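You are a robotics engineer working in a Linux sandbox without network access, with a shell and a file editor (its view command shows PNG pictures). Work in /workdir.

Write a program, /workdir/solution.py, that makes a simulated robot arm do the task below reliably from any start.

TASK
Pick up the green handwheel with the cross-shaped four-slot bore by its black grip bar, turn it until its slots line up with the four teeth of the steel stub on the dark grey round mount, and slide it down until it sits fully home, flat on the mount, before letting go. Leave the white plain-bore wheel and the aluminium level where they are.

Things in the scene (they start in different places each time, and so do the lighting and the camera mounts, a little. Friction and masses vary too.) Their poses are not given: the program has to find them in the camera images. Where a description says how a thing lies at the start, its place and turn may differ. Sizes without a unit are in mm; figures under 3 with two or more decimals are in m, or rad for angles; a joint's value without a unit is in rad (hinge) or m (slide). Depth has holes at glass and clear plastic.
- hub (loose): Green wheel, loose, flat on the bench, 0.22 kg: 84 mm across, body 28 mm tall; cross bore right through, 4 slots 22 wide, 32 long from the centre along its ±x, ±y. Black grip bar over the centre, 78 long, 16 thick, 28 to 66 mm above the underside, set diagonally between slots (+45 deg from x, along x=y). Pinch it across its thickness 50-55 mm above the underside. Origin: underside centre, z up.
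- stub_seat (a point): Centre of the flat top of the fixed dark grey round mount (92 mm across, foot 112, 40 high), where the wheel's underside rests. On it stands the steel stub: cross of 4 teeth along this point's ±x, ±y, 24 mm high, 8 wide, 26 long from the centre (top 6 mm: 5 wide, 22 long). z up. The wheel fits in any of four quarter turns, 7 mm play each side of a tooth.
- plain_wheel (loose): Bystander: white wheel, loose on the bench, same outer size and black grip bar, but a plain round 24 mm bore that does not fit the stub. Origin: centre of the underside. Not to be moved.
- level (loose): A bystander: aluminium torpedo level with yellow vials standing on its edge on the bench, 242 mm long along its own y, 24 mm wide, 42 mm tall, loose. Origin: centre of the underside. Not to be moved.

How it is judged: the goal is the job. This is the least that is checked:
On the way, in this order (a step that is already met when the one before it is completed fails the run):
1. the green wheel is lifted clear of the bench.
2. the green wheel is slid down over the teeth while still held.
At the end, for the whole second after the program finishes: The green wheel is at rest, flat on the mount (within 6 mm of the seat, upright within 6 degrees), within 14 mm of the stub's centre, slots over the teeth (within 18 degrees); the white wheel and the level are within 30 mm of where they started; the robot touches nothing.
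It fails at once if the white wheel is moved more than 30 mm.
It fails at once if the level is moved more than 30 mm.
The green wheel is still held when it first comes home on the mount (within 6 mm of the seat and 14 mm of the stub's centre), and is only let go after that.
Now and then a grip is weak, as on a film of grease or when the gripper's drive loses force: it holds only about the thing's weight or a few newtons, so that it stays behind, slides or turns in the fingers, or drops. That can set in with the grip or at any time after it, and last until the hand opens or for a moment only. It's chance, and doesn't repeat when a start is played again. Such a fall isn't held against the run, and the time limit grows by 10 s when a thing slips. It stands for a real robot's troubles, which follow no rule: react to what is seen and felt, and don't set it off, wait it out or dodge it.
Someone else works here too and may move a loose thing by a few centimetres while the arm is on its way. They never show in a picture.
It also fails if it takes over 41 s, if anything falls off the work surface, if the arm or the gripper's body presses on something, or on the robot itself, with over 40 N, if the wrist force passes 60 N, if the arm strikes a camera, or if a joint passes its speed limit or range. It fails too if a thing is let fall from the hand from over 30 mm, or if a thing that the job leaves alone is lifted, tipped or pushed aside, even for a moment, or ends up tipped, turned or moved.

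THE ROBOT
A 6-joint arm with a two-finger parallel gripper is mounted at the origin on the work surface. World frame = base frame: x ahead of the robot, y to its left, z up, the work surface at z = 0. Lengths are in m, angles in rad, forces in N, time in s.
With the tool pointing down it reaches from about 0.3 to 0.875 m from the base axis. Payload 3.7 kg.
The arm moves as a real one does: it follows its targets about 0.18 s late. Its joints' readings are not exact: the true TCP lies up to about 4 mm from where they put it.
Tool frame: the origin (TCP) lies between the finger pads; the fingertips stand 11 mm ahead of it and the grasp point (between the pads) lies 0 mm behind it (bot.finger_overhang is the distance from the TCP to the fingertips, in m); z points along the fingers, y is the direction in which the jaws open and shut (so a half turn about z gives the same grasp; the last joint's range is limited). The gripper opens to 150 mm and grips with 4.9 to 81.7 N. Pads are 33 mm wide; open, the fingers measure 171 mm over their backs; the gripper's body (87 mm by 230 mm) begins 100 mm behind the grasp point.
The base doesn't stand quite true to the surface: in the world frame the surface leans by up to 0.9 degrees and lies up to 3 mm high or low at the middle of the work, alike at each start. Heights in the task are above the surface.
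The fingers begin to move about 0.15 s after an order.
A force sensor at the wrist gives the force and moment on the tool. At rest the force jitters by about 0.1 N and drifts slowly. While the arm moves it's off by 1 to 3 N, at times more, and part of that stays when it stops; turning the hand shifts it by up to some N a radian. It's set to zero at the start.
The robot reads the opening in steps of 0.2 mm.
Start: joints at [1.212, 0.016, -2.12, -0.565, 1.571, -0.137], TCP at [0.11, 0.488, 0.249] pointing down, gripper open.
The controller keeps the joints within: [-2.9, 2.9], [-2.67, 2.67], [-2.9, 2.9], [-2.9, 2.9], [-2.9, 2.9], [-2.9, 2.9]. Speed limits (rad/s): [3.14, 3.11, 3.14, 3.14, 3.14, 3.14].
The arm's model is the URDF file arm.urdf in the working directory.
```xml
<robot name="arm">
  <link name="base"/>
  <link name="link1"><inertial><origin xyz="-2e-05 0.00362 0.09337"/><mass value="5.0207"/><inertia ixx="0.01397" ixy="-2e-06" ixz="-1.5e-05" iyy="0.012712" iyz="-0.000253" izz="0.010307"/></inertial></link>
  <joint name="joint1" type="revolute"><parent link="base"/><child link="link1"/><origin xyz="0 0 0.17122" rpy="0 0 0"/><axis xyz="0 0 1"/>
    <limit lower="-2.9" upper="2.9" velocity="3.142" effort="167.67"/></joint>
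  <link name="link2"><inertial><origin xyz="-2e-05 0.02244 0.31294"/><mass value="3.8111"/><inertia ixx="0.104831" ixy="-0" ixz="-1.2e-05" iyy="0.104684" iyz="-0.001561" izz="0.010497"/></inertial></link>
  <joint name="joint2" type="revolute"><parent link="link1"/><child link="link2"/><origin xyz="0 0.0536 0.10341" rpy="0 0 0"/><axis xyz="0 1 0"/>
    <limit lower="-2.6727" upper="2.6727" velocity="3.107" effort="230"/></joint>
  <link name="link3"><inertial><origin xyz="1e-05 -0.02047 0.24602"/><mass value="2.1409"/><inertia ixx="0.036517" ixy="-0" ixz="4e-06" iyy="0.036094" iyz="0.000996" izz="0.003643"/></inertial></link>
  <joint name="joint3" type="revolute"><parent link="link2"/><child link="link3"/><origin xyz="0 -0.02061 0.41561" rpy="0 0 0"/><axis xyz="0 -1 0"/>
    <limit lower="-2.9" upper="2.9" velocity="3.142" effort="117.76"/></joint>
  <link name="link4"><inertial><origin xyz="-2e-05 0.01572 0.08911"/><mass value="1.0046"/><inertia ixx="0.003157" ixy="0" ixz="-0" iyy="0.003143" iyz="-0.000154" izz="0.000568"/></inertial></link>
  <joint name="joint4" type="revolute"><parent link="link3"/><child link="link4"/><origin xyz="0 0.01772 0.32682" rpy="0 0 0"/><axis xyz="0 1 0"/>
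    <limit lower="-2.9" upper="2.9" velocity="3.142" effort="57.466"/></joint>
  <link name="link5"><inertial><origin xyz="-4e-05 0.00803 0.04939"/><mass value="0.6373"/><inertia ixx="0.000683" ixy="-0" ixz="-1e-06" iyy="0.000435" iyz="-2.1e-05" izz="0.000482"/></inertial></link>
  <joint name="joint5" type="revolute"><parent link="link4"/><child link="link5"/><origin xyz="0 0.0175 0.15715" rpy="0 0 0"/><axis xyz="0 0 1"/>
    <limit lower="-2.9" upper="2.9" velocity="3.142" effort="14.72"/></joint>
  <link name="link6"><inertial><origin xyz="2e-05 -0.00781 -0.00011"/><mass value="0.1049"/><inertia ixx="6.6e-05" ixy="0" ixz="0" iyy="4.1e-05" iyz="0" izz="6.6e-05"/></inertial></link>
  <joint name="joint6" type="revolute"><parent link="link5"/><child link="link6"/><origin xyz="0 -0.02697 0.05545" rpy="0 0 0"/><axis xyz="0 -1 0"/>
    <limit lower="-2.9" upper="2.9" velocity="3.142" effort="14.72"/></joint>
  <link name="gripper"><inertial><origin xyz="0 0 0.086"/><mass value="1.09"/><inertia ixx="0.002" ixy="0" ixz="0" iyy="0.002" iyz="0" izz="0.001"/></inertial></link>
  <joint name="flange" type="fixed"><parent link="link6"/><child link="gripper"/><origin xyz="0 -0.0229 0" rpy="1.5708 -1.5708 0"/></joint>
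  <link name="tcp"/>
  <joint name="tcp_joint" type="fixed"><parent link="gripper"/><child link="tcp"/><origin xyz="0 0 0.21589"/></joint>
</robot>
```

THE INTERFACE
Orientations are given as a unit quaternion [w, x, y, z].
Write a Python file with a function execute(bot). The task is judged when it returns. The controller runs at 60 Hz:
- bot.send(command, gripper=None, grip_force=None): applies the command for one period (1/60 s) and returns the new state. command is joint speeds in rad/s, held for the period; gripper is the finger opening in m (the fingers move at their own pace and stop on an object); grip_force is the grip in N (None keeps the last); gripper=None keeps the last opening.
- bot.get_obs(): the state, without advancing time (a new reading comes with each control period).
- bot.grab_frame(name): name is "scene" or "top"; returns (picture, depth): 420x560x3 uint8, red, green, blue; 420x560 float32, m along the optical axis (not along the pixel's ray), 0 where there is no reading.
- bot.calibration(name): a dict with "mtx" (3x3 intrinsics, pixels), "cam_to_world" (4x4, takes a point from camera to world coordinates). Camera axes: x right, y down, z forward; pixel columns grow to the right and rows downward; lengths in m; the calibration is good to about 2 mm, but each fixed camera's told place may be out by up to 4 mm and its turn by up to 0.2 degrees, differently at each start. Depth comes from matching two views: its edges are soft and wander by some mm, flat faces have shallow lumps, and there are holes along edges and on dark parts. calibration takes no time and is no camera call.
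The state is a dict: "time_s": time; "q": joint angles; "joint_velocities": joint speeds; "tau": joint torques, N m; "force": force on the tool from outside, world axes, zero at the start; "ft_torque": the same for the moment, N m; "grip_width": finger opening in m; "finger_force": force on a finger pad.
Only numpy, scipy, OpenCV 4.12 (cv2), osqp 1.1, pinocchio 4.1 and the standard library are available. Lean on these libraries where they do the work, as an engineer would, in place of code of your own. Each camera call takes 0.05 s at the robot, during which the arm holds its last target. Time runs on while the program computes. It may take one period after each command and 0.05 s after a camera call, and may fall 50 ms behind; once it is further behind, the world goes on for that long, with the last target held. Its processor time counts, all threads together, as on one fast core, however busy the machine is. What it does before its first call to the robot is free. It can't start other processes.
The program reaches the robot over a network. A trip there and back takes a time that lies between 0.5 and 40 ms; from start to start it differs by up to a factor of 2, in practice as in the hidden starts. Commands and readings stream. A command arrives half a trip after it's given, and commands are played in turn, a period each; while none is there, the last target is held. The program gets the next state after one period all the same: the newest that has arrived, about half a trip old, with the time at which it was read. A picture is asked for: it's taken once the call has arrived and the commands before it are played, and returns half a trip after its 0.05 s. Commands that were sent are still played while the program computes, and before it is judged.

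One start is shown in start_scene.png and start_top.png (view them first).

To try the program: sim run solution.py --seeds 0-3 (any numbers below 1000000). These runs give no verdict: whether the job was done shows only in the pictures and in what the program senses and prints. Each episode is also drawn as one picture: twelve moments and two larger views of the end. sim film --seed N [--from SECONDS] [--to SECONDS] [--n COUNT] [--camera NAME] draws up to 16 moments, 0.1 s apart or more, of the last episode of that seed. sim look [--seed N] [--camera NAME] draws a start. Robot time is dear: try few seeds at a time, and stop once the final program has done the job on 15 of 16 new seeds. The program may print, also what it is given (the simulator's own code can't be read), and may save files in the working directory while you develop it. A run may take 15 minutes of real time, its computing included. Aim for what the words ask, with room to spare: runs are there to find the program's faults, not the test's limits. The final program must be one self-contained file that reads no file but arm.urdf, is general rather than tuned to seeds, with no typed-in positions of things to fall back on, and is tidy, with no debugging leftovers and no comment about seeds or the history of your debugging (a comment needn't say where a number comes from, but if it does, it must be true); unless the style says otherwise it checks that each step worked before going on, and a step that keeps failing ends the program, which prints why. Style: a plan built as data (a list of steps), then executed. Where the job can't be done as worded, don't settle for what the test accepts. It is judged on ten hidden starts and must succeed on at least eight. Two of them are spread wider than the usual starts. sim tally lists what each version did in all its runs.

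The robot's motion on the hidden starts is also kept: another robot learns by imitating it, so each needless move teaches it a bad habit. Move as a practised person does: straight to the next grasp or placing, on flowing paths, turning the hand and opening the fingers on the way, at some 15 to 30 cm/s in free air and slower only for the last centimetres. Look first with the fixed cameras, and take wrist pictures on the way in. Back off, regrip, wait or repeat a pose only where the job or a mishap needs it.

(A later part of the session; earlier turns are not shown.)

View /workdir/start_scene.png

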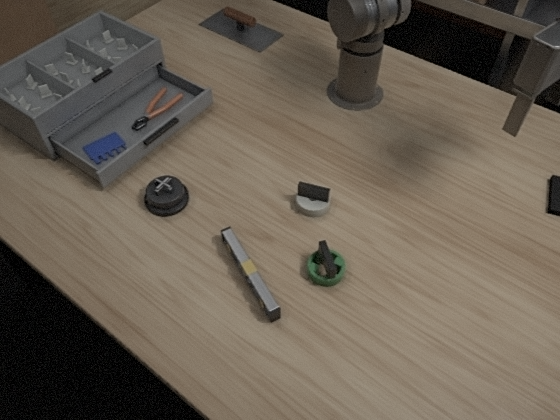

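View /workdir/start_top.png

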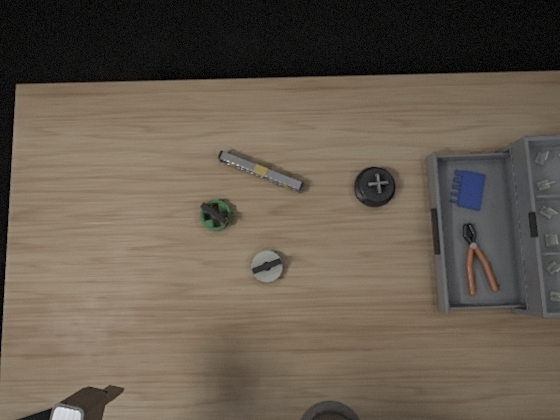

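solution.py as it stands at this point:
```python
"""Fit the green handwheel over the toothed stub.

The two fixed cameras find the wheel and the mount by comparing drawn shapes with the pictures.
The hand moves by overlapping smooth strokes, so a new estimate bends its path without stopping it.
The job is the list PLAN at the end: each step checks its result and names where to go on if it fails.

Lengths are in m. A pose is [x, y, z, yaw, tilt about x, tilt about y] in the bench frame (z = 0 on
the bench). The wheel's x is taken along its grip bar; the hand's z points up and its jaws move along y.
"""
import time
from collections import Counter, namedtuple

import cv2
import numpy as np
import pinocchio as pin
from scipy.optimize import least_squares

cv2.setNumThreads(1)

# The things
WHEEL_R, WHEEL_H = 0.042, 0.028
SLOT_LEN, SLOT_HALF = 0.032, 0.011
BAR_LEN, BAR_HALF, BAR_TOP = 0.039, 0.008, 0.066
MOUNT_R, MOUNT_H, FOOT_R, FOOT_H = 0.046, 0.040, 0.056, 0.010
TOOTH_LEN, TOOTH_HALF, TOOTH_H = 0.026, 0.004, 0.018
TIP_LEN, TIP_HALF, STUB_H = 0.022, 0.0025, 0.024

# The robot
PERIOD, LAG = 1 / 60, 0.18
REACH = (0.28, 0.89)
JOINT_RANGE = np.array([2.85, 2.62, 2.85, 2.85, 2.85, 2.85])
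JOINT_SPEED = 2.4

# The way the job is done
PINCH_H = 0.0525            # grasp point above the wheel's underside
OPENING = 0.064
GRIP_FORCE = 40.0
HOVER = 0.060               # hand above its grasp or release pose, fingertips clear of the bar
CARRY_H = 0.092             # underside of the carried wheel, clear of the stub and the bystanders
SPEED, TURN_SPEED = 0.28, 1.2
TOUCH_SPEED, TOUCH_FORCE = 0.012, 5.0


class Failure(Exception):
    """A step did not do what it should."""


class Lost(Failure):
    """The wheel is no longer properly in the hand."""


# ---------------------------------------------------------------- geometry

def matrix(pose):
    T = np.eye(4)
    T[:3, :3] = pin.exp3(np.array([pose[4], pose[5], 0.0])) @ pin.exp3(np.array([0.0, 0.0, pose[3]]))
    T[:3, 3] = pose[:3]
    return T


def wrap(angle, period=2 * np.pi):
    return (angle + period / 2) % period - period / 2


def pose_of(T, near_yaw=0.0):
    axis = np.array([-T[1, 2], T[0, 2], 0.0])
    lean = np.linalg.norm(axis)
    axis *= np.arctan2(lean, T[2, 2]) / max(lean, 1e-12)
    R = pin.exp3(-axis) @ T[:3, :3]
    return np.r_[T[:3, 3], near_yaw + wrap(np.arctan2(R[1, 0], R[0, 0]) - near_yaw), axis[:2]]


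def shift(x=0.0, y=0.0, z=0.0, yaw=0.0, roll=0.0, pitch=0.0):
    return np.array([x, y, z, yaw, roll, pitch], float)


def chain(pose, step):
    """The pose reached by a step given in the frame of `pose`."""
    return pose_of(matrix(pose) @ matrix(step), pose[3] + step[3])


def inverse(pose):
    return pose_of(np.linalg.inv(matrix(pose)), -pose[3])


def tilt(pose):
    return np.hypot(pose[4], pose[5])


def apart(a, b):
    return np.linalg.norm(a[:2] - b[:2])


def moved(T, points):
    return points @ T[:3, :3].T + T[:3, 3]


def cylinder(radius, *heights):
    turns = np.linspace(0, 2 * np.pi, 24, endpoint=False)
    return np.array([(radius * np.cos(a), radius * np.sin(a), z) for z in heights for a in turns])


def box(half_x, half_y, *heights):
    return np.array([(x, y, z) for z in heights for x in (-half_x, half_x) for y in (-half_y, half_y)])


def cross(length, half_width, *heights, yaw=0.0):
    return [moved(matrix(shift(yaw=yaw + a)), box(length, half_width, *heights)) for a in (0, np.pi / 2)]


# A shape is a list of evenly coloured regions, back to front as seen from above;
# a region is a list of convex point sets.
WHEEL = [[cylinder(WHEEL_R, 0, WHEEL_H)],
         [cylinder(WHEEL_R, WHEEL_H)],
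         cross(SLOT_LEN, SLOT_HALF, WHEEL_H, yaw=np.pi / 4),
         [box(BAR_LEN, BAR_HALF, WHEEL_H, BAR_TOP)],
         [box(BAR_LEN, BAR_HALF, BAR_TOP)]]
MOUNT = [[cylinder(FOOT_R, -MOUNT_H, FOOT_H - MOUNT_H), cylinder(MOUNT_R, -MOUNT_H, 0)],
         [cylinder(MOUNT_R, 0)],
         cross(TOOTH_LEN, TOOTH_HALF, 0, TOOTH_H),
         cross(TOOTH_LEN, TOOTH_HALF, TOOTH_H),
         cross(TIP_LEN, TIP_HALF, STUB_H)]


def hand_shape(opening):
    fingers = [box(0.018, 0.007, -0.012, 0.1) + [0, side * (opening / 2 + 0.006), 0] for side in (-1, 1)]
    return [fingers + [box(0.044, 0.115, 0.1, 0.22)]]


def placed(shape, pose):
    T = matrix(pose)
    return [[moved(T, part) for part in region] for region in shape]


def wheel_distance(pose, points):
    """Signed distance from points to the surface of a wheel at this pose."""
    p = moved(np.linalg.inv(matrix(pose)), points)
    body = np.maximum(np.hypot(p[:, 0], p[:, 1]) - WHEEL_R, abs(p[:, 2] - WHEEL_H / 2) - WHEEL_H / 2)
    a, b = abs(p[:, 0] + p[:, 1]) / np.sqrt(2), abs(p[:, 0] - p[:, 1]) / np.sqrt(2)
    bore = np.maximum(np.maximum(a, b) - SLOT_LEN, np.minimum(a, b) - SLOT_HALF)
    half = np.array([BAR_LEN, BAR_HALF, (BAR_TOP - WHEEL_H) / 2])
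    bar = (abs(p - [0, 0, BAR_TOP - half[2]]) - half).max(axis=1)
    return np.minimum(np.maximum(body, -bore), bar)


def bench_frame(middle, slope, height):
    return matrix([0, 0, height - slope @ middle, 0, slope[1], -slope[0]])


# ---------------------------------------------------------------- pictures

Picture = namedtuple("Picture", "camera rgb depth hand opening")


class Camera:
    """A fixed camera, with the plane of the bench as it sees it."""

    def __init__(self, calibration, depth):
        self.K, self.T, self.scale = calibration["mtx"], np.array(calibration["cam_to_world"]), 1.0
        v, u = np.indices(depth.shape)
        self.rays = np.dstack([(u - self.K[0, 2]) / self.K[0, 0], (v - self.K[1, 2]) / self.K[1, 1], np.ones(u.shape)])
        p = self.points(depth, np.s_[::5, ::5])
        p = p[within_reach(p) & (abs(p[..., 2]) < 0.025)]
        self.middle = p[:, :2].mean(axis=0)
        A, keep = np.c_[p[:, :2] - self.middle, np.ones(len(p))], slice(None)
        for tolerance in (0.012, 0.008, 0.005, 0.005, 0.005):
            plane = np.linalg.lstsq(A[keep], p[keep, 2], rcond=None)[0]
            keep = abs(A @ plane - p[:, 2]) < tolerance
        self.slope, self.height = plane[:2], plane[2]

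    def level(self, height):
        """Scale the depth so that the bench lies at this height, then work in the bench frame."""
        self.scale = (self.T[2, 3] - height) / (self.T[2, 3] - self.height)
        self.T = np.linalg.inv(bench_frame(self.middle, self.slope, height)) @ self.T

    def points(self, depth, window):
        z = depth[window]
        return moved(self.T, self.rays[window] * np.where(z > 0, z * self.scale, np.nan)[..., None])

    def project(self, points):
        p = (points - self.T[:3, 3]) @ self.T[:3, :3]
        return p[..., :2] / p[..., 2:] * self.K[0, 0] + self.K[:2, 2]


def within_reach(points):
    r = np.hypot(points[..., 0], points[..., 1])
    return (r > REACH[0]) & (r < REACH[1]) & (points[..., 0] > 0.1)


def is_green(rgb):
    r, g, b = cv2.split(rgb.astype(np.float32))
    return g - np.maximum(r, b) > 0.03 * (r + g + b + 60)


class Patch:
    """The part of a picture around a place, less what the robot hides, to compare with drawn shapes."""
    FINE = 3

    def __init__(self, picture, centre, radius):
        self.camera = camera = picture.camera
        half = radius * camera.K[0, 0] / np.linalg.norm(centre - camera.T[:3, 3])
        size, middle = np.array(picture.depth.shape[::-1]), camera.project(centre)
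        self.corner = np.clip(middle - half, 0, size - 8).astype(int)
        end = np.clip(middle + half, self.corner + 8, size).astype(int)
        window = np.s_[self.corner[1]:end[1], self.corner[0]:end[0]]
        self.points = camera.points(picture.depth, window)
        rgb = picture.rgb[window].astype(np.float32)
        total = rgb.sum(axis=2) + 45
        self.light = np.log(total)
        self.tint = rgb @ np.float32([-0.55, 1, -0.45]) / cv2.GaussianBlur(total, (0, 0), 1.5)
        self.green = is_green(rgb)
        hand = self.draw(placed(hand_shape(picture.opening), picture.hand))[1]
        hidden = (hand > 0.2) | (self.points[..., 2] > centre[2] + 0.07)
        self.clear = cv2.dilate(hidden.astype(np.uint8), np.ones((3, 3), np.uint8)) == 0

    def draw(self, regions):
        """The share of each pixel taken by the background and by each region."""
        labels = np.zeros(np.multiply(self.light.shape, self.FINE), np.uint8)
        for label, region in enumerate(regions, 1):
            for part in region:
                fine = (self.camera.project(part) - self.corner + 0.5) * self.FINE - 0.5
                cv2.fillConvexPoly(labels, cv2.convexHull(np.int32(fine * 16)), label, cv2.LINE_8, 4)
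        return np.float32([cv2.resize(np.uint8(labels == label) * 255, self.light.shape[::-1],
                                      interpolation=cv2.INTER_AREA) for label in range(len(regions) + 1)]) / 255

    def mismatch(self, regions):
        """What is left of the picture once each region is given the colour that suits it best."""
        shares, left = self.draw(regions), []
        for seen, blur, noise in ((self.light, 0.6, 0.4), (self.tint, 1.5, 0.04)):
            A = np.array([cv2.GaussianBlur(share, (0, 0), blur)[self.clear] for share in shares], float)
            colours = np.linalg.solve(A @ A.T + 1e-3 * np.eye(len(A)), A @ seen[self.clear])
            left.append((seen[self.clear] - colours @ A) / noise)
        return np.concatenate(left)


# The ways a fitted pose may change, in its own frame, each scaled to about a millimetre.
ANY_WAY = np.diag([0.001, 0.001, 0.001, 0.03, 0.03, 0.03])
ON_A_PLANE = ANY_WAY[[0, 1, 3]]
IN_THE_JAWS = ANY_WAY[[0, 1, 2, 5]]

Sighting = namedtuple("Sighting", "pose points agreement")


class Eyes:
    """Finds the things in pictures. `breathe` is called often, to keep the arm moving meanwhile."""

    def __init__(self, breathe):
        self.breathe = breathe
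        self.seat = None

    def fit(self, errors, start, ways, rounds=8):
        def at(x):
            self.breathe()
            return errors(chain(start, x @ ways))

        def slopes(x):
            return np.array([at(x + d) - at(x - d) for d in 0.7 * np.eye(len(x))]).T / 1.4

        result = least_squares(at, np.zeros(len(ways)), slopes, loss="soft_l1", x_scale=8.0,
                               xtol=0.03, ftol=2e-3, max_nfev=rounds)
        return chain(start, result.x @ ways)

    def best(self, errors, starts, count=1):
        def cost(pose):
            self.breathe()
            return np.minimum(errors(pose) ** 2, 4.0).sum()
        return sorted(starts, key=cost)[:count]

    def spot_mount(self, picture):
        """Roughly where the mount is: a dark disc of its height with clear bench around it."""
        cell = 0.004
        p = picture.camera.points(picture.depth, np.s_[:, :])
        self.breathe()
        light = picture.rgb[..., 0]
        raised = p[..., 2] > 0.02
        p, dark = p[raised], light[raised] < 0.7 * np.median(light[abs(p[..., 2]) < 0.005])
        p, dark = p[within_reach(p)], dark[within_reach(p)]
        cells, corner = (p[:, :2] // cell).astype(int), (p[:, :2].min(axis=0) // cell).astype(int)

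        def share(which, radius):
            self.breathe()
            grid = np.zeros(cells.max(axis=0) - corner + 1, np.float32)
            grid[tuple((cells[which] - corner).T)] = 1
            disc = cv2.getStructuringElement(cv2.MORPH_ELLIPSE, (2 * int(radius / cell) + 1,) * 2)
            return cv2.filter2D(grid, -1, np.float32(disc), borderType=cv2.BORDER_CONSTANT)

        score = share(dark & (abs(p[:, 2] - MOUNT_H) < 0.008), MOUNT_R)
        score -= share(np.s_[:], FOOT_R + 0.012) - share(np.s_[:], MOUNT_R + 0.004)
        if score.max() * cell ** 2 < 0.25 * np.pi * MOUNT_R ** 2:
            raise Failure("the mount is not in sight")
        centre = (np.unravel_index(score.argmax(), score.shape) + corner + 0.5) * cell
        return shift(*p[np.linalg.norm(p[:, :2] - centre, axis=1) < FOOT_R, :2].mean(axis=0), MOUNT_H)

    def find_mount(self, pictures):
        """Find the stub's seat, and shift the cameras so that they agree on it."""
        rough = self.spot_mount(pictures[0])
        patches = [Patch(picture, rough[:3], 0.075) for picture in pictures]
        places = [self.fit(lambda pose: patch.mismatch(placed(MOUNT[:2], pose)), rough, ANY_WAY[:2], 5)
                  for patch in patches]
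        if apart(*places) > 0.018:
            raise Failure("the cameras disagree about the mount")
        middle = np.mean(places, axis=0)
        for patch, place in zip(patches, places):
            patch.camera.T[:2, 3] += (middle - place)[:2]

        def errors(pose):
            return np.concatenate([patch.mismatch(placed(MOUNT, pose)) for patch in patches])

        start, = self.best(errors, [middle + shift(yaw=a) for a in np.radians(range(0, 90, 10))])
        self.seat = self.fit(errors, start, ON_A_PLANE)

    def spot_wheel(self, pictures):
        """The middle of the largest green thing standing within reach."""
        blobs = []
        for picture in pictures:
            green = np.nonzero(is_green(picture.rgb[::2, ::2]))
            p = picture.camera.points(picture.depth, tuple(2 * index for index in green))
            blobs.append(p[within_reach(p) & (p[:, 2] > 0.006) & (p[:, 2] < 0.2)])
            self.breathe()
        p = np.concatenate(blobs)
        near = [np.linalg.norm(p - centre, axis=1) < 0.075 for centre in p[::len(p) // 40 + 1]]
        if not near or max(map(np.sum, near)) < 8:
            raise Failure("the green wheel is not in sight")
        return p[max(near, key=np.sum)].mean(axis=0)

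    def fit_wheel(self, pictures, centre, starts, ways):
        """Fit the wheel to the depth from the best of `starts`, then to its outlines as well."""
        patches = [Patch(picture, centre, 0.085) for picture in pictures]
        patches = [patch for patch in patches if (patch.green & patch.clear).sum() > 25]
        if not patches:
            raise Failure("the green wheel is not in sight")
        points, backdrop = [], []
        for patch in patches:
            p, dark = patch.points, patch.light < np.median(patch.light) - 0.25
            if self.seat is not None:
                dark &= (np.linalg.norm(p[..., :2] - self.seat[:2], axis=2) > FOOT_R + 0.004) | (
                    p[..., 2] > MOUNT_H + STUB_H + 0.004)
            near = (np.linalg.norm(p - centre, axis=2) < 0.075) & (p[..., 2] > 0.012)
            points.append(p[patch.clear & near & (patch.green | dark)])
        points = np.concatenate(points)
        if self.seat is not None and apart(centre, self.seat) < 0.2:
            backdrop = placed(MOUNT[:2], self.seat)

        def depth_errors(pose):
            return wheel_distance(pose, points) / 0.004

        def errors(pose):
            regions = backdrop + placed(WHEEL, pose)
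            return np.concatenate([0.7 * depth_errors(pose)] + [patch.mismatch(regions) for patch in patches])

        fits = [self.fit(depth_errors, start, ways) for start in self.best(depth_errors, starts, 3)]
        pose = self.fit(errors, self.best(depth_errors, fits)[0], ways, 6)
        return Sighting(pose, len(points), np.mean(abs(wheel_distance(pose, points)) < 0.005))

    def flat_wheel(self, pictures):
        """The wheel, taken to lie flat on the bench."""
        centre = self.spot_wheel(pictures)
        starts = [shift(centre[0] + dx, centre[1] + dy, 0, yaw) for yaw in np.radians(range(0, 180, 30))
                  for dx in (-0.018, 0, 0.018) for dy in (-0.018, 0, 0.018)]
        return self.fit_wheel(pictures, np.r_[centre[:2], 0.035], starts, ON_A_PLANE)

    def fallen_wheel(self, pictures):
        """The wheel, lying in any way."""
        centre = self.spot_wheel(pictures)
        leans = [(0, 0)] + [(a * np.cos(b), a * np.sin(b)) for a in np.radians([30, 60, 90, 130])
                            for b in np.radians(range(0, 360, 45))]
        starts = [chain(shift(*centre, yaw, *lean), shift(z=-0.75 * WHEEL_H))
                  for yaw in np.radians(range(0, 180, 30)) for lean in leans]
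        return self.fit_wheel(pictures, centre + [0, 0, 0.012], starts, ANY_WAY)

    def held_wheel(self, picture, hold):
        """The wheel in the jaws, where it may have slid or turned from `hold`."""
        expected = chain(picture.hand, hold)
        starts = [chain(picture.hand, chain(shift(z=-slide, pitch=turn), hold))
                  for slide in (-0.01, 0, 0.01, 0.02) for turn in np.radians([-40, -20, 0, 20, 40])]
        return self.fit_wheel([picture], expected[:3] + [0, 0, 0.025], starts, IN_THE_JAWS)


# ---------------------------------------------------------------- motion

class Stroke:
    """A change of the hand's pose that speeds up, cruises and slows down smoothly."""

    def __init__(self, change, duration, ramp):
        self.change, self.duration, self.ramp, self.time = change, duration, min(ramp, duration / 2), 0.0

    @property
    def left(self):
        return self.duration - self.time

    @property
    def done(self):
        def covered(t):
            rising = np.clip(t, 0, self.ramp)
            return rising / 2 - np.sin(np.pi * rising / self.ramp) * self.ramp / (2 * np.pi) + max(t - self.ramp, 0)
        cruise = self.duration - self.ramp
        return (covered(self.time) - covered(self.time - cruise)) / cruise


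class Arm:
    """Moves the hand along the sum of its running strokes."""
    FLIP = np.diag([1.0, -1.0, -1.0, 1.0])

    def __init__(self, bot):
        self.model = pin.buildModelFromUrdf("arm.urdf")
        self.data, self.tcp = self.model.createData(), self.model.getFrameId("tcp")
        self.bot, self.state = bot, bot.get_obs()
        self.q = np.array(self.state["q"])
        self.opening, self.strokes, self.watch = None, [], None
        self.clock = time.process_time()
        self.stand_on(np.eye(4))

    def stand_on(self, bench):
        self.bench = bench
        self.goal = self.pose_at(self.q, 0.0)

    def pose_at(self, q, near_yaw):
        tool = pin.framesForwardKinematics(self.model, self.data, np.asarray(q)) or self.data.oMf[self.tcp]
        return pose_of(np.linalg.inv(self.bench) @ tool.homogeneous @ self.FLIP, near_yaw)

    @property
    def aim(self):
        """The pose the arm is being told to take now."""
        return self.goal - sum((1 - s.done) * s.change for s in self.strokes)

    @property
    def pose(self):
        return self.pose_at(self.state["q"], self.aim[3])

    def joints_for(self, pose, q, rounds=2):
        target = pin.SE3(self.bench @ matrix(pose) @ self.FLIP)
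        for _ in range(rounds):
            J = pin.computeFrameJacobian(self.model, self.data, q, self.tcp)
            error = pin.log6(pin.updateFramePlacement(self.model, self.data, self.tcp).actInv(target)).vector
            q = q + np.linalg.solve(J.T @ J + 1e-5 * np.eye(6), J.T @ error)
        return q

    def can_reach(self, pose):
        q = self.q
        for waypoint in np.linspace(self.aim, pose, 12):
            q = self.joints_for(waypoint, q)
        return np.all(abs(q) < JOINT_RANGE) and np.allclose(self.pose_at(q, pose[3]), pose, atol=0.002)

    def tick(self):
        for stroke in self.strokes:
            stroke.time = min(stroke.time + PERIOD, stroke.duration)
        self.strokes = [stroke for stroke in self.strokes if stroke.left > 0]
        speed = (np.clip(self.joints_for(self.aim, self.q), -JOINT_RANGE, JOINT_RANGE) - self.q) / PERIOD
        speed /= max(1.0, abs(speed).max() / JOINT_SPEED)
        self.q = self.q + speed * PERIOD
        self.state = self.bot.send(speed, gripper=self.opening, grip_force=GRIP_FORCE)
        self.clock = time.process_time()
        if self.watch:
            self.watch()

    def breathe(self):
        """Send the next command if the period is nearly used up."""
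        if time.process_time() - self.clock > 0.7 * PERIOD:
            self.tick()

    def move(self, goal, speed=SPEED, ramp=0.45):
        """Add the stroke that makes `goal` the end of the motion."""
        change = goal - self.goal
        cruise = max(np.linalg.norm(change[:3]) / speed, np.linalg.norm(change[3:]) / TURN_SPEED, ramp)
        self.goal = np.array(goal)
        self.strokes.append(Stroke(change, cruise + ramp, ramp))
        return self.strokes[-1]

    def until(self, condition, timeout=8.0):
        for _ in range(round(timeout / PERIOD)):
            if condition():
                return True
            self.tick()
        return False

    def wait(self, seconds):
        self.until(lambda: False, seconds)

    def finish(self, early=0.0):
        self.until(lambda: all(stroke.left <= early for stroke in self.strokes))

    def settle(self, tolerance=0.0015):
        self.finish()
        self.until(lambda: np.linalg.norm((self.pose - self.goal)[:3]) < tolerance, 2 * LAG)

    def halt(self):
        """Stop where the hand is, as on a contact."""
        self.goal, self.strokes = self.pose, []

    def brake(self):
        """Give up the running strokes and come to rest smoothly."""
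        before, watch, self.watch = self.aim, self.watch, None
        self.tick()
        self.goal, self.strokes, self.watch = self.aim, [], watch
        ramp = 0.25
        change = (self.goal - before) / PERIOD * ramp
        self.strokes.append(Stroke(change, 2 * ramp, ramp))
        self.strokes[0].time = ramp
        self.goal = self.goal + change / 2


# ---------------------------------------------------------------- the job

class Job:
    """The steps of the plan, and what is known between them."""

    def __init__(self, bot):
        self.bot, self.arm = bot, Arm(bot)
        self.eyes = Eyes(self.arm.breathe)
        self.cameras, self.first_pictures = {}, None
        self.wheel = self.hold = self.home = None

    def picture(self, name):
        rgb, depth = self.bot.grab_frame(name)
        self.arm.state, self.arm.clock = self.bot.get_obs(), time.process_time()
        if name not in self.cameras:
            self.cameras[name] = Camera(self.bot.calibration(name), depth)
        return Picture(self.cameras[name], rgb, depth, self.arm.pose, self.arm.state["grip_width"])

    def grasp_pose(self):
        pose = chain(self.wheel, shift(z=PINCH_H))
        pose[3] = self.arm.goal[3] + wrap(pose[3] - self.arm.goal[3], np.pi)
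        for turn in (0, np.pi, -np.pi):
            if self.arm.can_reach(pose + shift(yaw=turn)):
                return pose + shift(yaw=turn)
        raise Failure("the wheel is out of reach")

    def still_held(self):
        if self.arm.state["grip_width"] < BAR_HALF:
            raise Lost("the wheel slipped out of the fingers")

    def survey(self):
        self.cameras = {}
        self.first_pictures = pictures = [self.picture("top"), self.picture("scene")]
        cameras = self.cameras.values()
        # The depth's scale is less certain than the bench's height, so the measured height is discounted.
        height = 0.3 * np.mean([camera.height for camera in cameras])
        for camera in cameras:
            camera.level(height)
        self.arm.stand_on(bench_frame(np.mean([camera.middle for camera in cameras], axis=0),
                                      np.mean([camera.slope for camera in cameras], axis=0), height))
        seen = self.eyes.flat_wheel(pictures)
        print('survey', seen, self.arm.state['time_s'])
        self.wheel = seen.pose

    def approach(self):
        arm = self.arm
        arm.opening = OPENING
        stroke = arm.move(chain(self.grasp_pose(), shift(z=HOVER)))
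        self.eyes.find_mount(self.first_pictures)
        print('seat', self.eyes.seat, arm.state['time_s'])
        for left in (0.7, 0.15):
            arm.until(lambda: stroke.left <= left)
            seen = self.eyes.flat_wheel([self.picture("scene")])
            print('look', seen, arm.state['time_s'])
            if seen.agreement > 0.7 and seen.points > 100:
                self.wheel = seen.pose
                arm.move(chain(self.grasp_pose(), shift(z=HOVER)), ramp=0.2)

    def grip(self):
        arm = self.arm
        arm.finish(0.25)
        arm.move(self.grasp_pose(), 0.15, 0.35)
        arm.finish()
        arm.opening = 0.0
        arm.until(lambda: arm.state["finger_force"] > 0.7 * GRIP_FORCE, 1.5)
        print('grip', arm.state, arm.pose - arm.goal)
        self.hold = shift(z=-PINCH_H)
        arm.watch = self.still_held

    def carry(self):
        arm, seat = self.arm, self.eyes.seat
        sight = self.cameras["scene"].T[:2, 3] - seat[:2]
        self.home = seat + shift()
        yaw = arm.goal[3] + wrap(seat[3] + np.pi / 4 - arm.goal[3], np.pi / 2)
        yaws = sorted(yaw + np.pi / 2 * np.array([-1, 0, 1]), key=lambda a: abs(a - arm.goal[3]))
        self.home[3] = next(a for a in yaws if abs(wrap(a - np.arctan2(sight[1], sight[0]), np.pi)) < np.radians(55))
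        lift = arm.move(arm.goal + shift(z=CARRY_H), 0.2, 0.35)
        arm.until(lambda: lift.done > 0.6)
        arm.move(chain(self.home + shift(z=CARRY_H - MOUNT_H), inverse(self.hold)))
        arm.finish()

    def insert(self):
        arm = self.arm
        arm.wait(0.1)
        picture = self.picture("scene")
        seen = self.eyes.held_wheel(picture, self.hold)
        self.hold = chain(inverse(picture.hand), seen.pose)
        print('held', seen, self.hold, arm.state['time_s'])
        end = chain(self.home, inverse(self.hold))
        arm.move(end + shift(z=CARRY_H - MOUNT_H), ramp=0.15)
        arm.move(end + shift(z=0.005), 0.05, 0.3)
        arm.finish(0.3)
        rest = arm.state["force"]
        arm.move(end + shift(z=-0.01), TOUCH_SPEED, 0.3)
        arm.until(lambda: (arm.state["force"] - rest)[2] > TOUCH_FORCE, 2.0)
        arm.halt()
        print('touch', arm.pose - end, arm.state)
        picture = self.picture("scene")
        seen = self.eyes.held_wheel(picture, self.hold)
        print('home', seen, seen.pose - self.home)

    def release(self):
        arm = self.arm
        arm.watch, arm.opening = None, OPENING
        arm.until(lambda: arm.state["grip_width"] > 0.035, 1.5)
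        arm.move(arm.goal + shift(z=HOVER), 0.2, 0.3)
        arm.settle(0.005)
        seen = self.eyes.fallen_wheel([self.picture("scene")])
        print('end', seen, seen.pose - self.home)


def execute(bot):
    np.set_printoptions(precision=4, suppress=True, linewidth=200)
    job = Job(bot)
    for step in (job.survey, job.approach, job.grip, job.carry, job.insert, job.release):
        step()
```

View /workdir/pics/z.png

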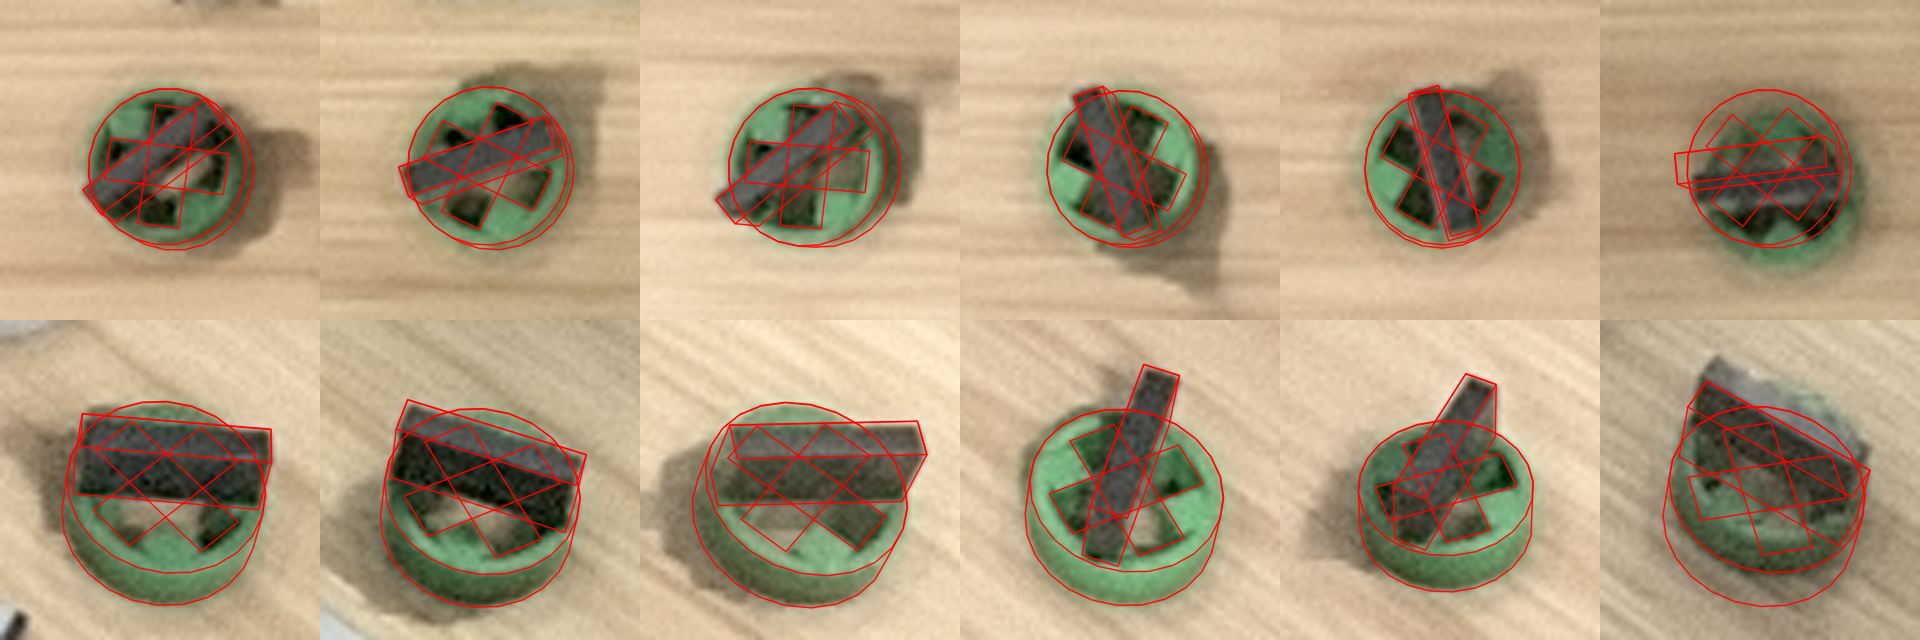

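```bash
cd /workdir; python3 - <<'E'
s=open('solution.py').read()
a=s.index("        points, backdrop = [], []"); b=s.index("    def flat_wheel")
s=s[:a]+'''        points, before = [], []
        for patch in patches:
            p = patch.points
            near = patch.clear & (np.linalg.norm(p - centre, axis=2) < 0.065) & (p[..., 2] > 0.012)
            if self.seat is not None:
                near &= patch.green | (p[..., 2] > MOUNT_H + STUB_H + 0.004) | (
                    np.linalg.norm(p[..., :2] - self.seat[:2], axis=2) > FOOT_R + 0.004)
            sight = patch.camera.T[:3, 3] - centre
            points.append(p[near])
            before.append(p[near] + 0.009 * sight / np.linalg.norm(sight))
        points, before = np.concatenate(points), np.concatenate(before)
        if len(points) < 40:
            raise Failure("the green wheel is not in sight")
        backdrop = placed(MOUNT[:2], self.seat) if self.seat is not None and apart(centre, self.seat) < 0.2 else []

        def depth_errors(pose):
            # Each point lies on the wheel, and the line of sight just before it is free.
            return np.r_[wheel_distance(pose, points), np.minimum(wheel_distance(pose, before[::2]), 0) * 2] / 0.004

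        def errors(pose):
            regions = backdrop + placed(WHEEL, pose)
            return np.concatenate([0.7 * depth_errors(pose)] + [patch.mismatch(regions) for patch in patches])

        fits = [self.fit(depth_errors, start, ways) for start in self.best(depth_errors, starts, 3)]
        pose = self.fit(errors, self.best(errors, fits)[0], ways, 6)
        return Sighting(pose, len(points), np.mean(abs(wheel_distance(pose, points)) < 0.005))

'''+s[b:]
open('solution.py','w').write(s)
E
export OMP_NUM_THREADS=1 OPENBLAS_NUM_THREADS=1; python3 v5.py | tail -14; cat solution.py wrap_tail.py > dev.py; sim run dev.py --seeds 0-2
```

```text
Sighting(pose=array([ 0.5351,  0.0749,  0.    ,  0.2566, -0.    ,  0.    ]), points=1487, agreement=np.float64(0.9038332212508406)) 0.15675715999999973
seat [ 0.6805 -0.1375  0.04    0.2091 -0.      0.    ] 0.12134591199999978
Sighting(pose=array([ 0.5353,  0.0748,  0.    ,  0.2547, -0.    ,  0.    ]), points=1463, agreement=np.float64(0.9323308270676691)) 0.15853814899999996
seat [ 0.6807 -0.1375  0.04    0.2003 -0.      0.    ] 0.1149351369999998
   Sighting(pose=array([ 0.5357,  0.0748,  0.    ,  3.3892, -0.    ,  0.    ]), points=593, agreement=np.float64(0.954468802698145)) 0.10278280699999964
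   Sighting(pose=array([ 0.5348,  0.075 ,  0.    ,  0.2715, -0.    ,  0.    ]), points=864, agreement=np.float64(0.9444444444444444)) 0.14861056000000072
   6d Sighting(pose=array([ 0.5352,  0.0748, -0.0016,  0.2511,  0.0026, -0.0057]), points=1464, agreement=np.float64(0.9480874316939891)) 0.3375166000000007
Sighting(pose=array([ 0.5384,  0.3326,  0.    ,  1.6209, -0.    ,  0.    ]), points=1711, agreement=np.float64(0.9117475160724723)) 0.1762518240000004
seat [ 0.5724 -0.1302  0.04    0.499  -0.      0.    ] 0.12473440299999972
Sighting(pose=array([ 0.5383,  0.3326,  0.    ,  1.6334, -0.    ,  0.    ]), points=1731, agreement=np.float64(0.902368573079145)) 0.18455472700000009
seat [ 0.5724 -0.1301  0.04    0.498  -0.      0.    ] 0.1253150000000005
   Sighting(pose=array([ 0.5404,  0.3312,  0.    ,  1.6261, -0.    ,  0.    ]), points=636, agreement=np.float64(0.9528301886792453)) 0.10024281200000029
   Sighting(pose=array([ 0.5378,  0.3339,  0.    ,  1.6467, -0.    ,  0.    ]), points=1058, agreement=np.float64(0.944234404536862)) 0.14712522800000016
   6d Sighting(pose=array([ 0.5394,  0.3333, -0.001 ,  1.6391,  0.012 , -0.0191]), points=1733, agreement=np.float64(0.9371032890940566)) 0.37891368500000056
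seed 0: ran (1.71 s)
  peaks (forces smoothed over 0.04 s; joint_speed as a share of its limit): {'wrist_N': 0.02, 'joint_speed': 0.0}
  printed:
    survey Sighting(pose=array([ 0.4775,  0.4744,  0.    ,  2.2584, -0.    ,  0.    ]), points=1856, agreement=np.float64(0.8997844827586207)) 0.3917
    Traceback (most recent call last):
      File "/workdir/dev.py", line 638, in execute
        try: _ex(L)
             ~~~^^^
      File "/workdir/dev.py", line 621, in execute
        step()
        ~~~~^^
      File "/workdir/dev.py", line 553, in approach
        stroke = arm.move(chain(self.grasp_pose(), shift(z=HOVER)))
                                ~~~~~~~~~~~~~~~^^
      File "/workdir/dev.py", line 530, in grasp_pose
        raise Failure("the wheel is out of reach")
    program.Failure: the wheel is out of reach
    
    TAG 431870 t 0.3917
seed 1: ran (1.67 s)
  peaks (forces smoothed over 0.04 s; joint_speed as a share of its limit): {'wrist_N': 0.02, 'joint_speed': 0.0}
  printed:
    survey Sighting(pose=array([ 0.5622,  0.3128,  0.    ,  1.937 , -0.    ,  0.    ]), points=1773, agreement=np.float64(0.9193457416807671)) 0.3583
    Traceback (most recent call last):
      File "/workdir/dev.py", line 638, in execute
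        try: _ex(L)
             ~~~^^^
      File "/workdir/dev.py", line 621, in execute
        step()
        ~~~~^^
      File "/workdir/dev.py", line 553, in approach
        stroke = arm.move(chain(self.grasp_pose(), shift(z=HOVER)))
                                ~~~~~~~~~~~~~~~^^
      File "/workdir/dev.py", line 530, in grasp_pose
        raise Failure("the wheel is out of reach")
    program.Failure: the wheel is out of reach
    
    TAG 433485 t 0.3583
seed 2: ran (1.71 s)
  peaks (forces smoothed over 0.04 s; joint_speed as a share of its limit): {'wrist_N': 0.02, 'joint_speed': 0.0}
  printed:
    survey Sighting(pose=array([ 0.5726,  0.3327,  0.    ,  2.243 , -0.    ,  0.    ]), points=1779, agreement=np.float64(0.896008993816751)) 0.4
    Traceback (most recent call last):
      File "/workdir/dev.py", line 638, in execute
        try: _ex(L)
             ~~~^^^
      File "/workdir/dev.py", line 621, in execute
        step()
        ~~~~^^
      File "/workdir/dev.py", line 553, in approach
        stroke = arm.move(chain(self.grasp_pose(), shift(z=HOVER)))
                                ~~~~~~~~~~~~~~~^^
      File "/workdir/dev.py", line 530, in grasp_pose
        raise Failure("the wheel is out of reach")
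    program.Failure: the wheel is out of reach
    
    TAG 429537 t 0.4
seed 0 drawn, picture: /workdir/pics/film_9_0.png
seed 1 drawn, picture: /workdir/pics/film_9_1.png
seed 2 drawn, picture: /workdir/pics/film_9_2.png
3 run
```

```bash
cd /workdir; python3 - <<'E'
s=open('solution.py').read()
s=s.replace('''        tool = pin.framesForwardKinematics(self.model, self.data, np.asarray(q)) or self.data.oMf[self.tcp]
        return pose_of(np.linalg.inv(self.bench) @ tool.homogeneous @ self.FLIP, near_yaw)
''','''        return pose_of(np.linalg.inv(self.bench) @ self.tool_at(q).homogeneous @ self.FLIP, near_yaw)
''').replace('''    def pose_at(self''','''    def tool_at(self, q):
        pin.framesForwardKinematics(self.model, self.data, np.asarray(q))
        return self.data.oMf[self.tcp].copy()

    def pose_at(self''').replace("pin.updateFramePlacement(self.model, self.data, self.tcp).actInv","self.tool_at(q).actInv")
open('solution.py','w').write(s)
E
cat > t1.py <<'E'
from solution import *
np.set_printoptions(precision=4, suppress=True, linewidth=200)
class B:
    def get_obs(s): return {'q':np.array([1.212, 0.016, -2.12, -0.565, 1.571, -0.137])}
a=Arm(B());print(a.goal)
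for p in [shift(.56,.31,.05,a.goal[3]+d) for d in (-1.5,0,1.5)]+[shift(.68,-.13,.1,a.goal[3]-1.5)]:
    q=a.q
    for w in np.linspace(a.aim,p,12): q=a.joints_for(w,q)
    print(q,a.pose_at(q,p[3])-p,a.can_reach(p))
E
python3 t1.py
```

```text
[ 0.11    0.4876  0.2493  1.349  -0.0001  0.0003]
[ 0.3988  0.6766 -1.9407 -1.0465  1.5708  0.5498] [-0. -0. -0. -0. -0. -0.] True
[ 0.3988  0.6766 -1.9407 -1.0465  1.5708 -0.9502] [-0.  0.  0.  0.  0. -0.] True
[ 0.3988  0.6765 -1.9408 -1.0465  1.5708 -2.4502] [-0.  0.  0.  0.  0. -0.] True
[-0.2876  0.6545 -1.7347 -0.8184  1.5708 -0.1366] [-0.  0.  0. -0. -0. -0.] True
```

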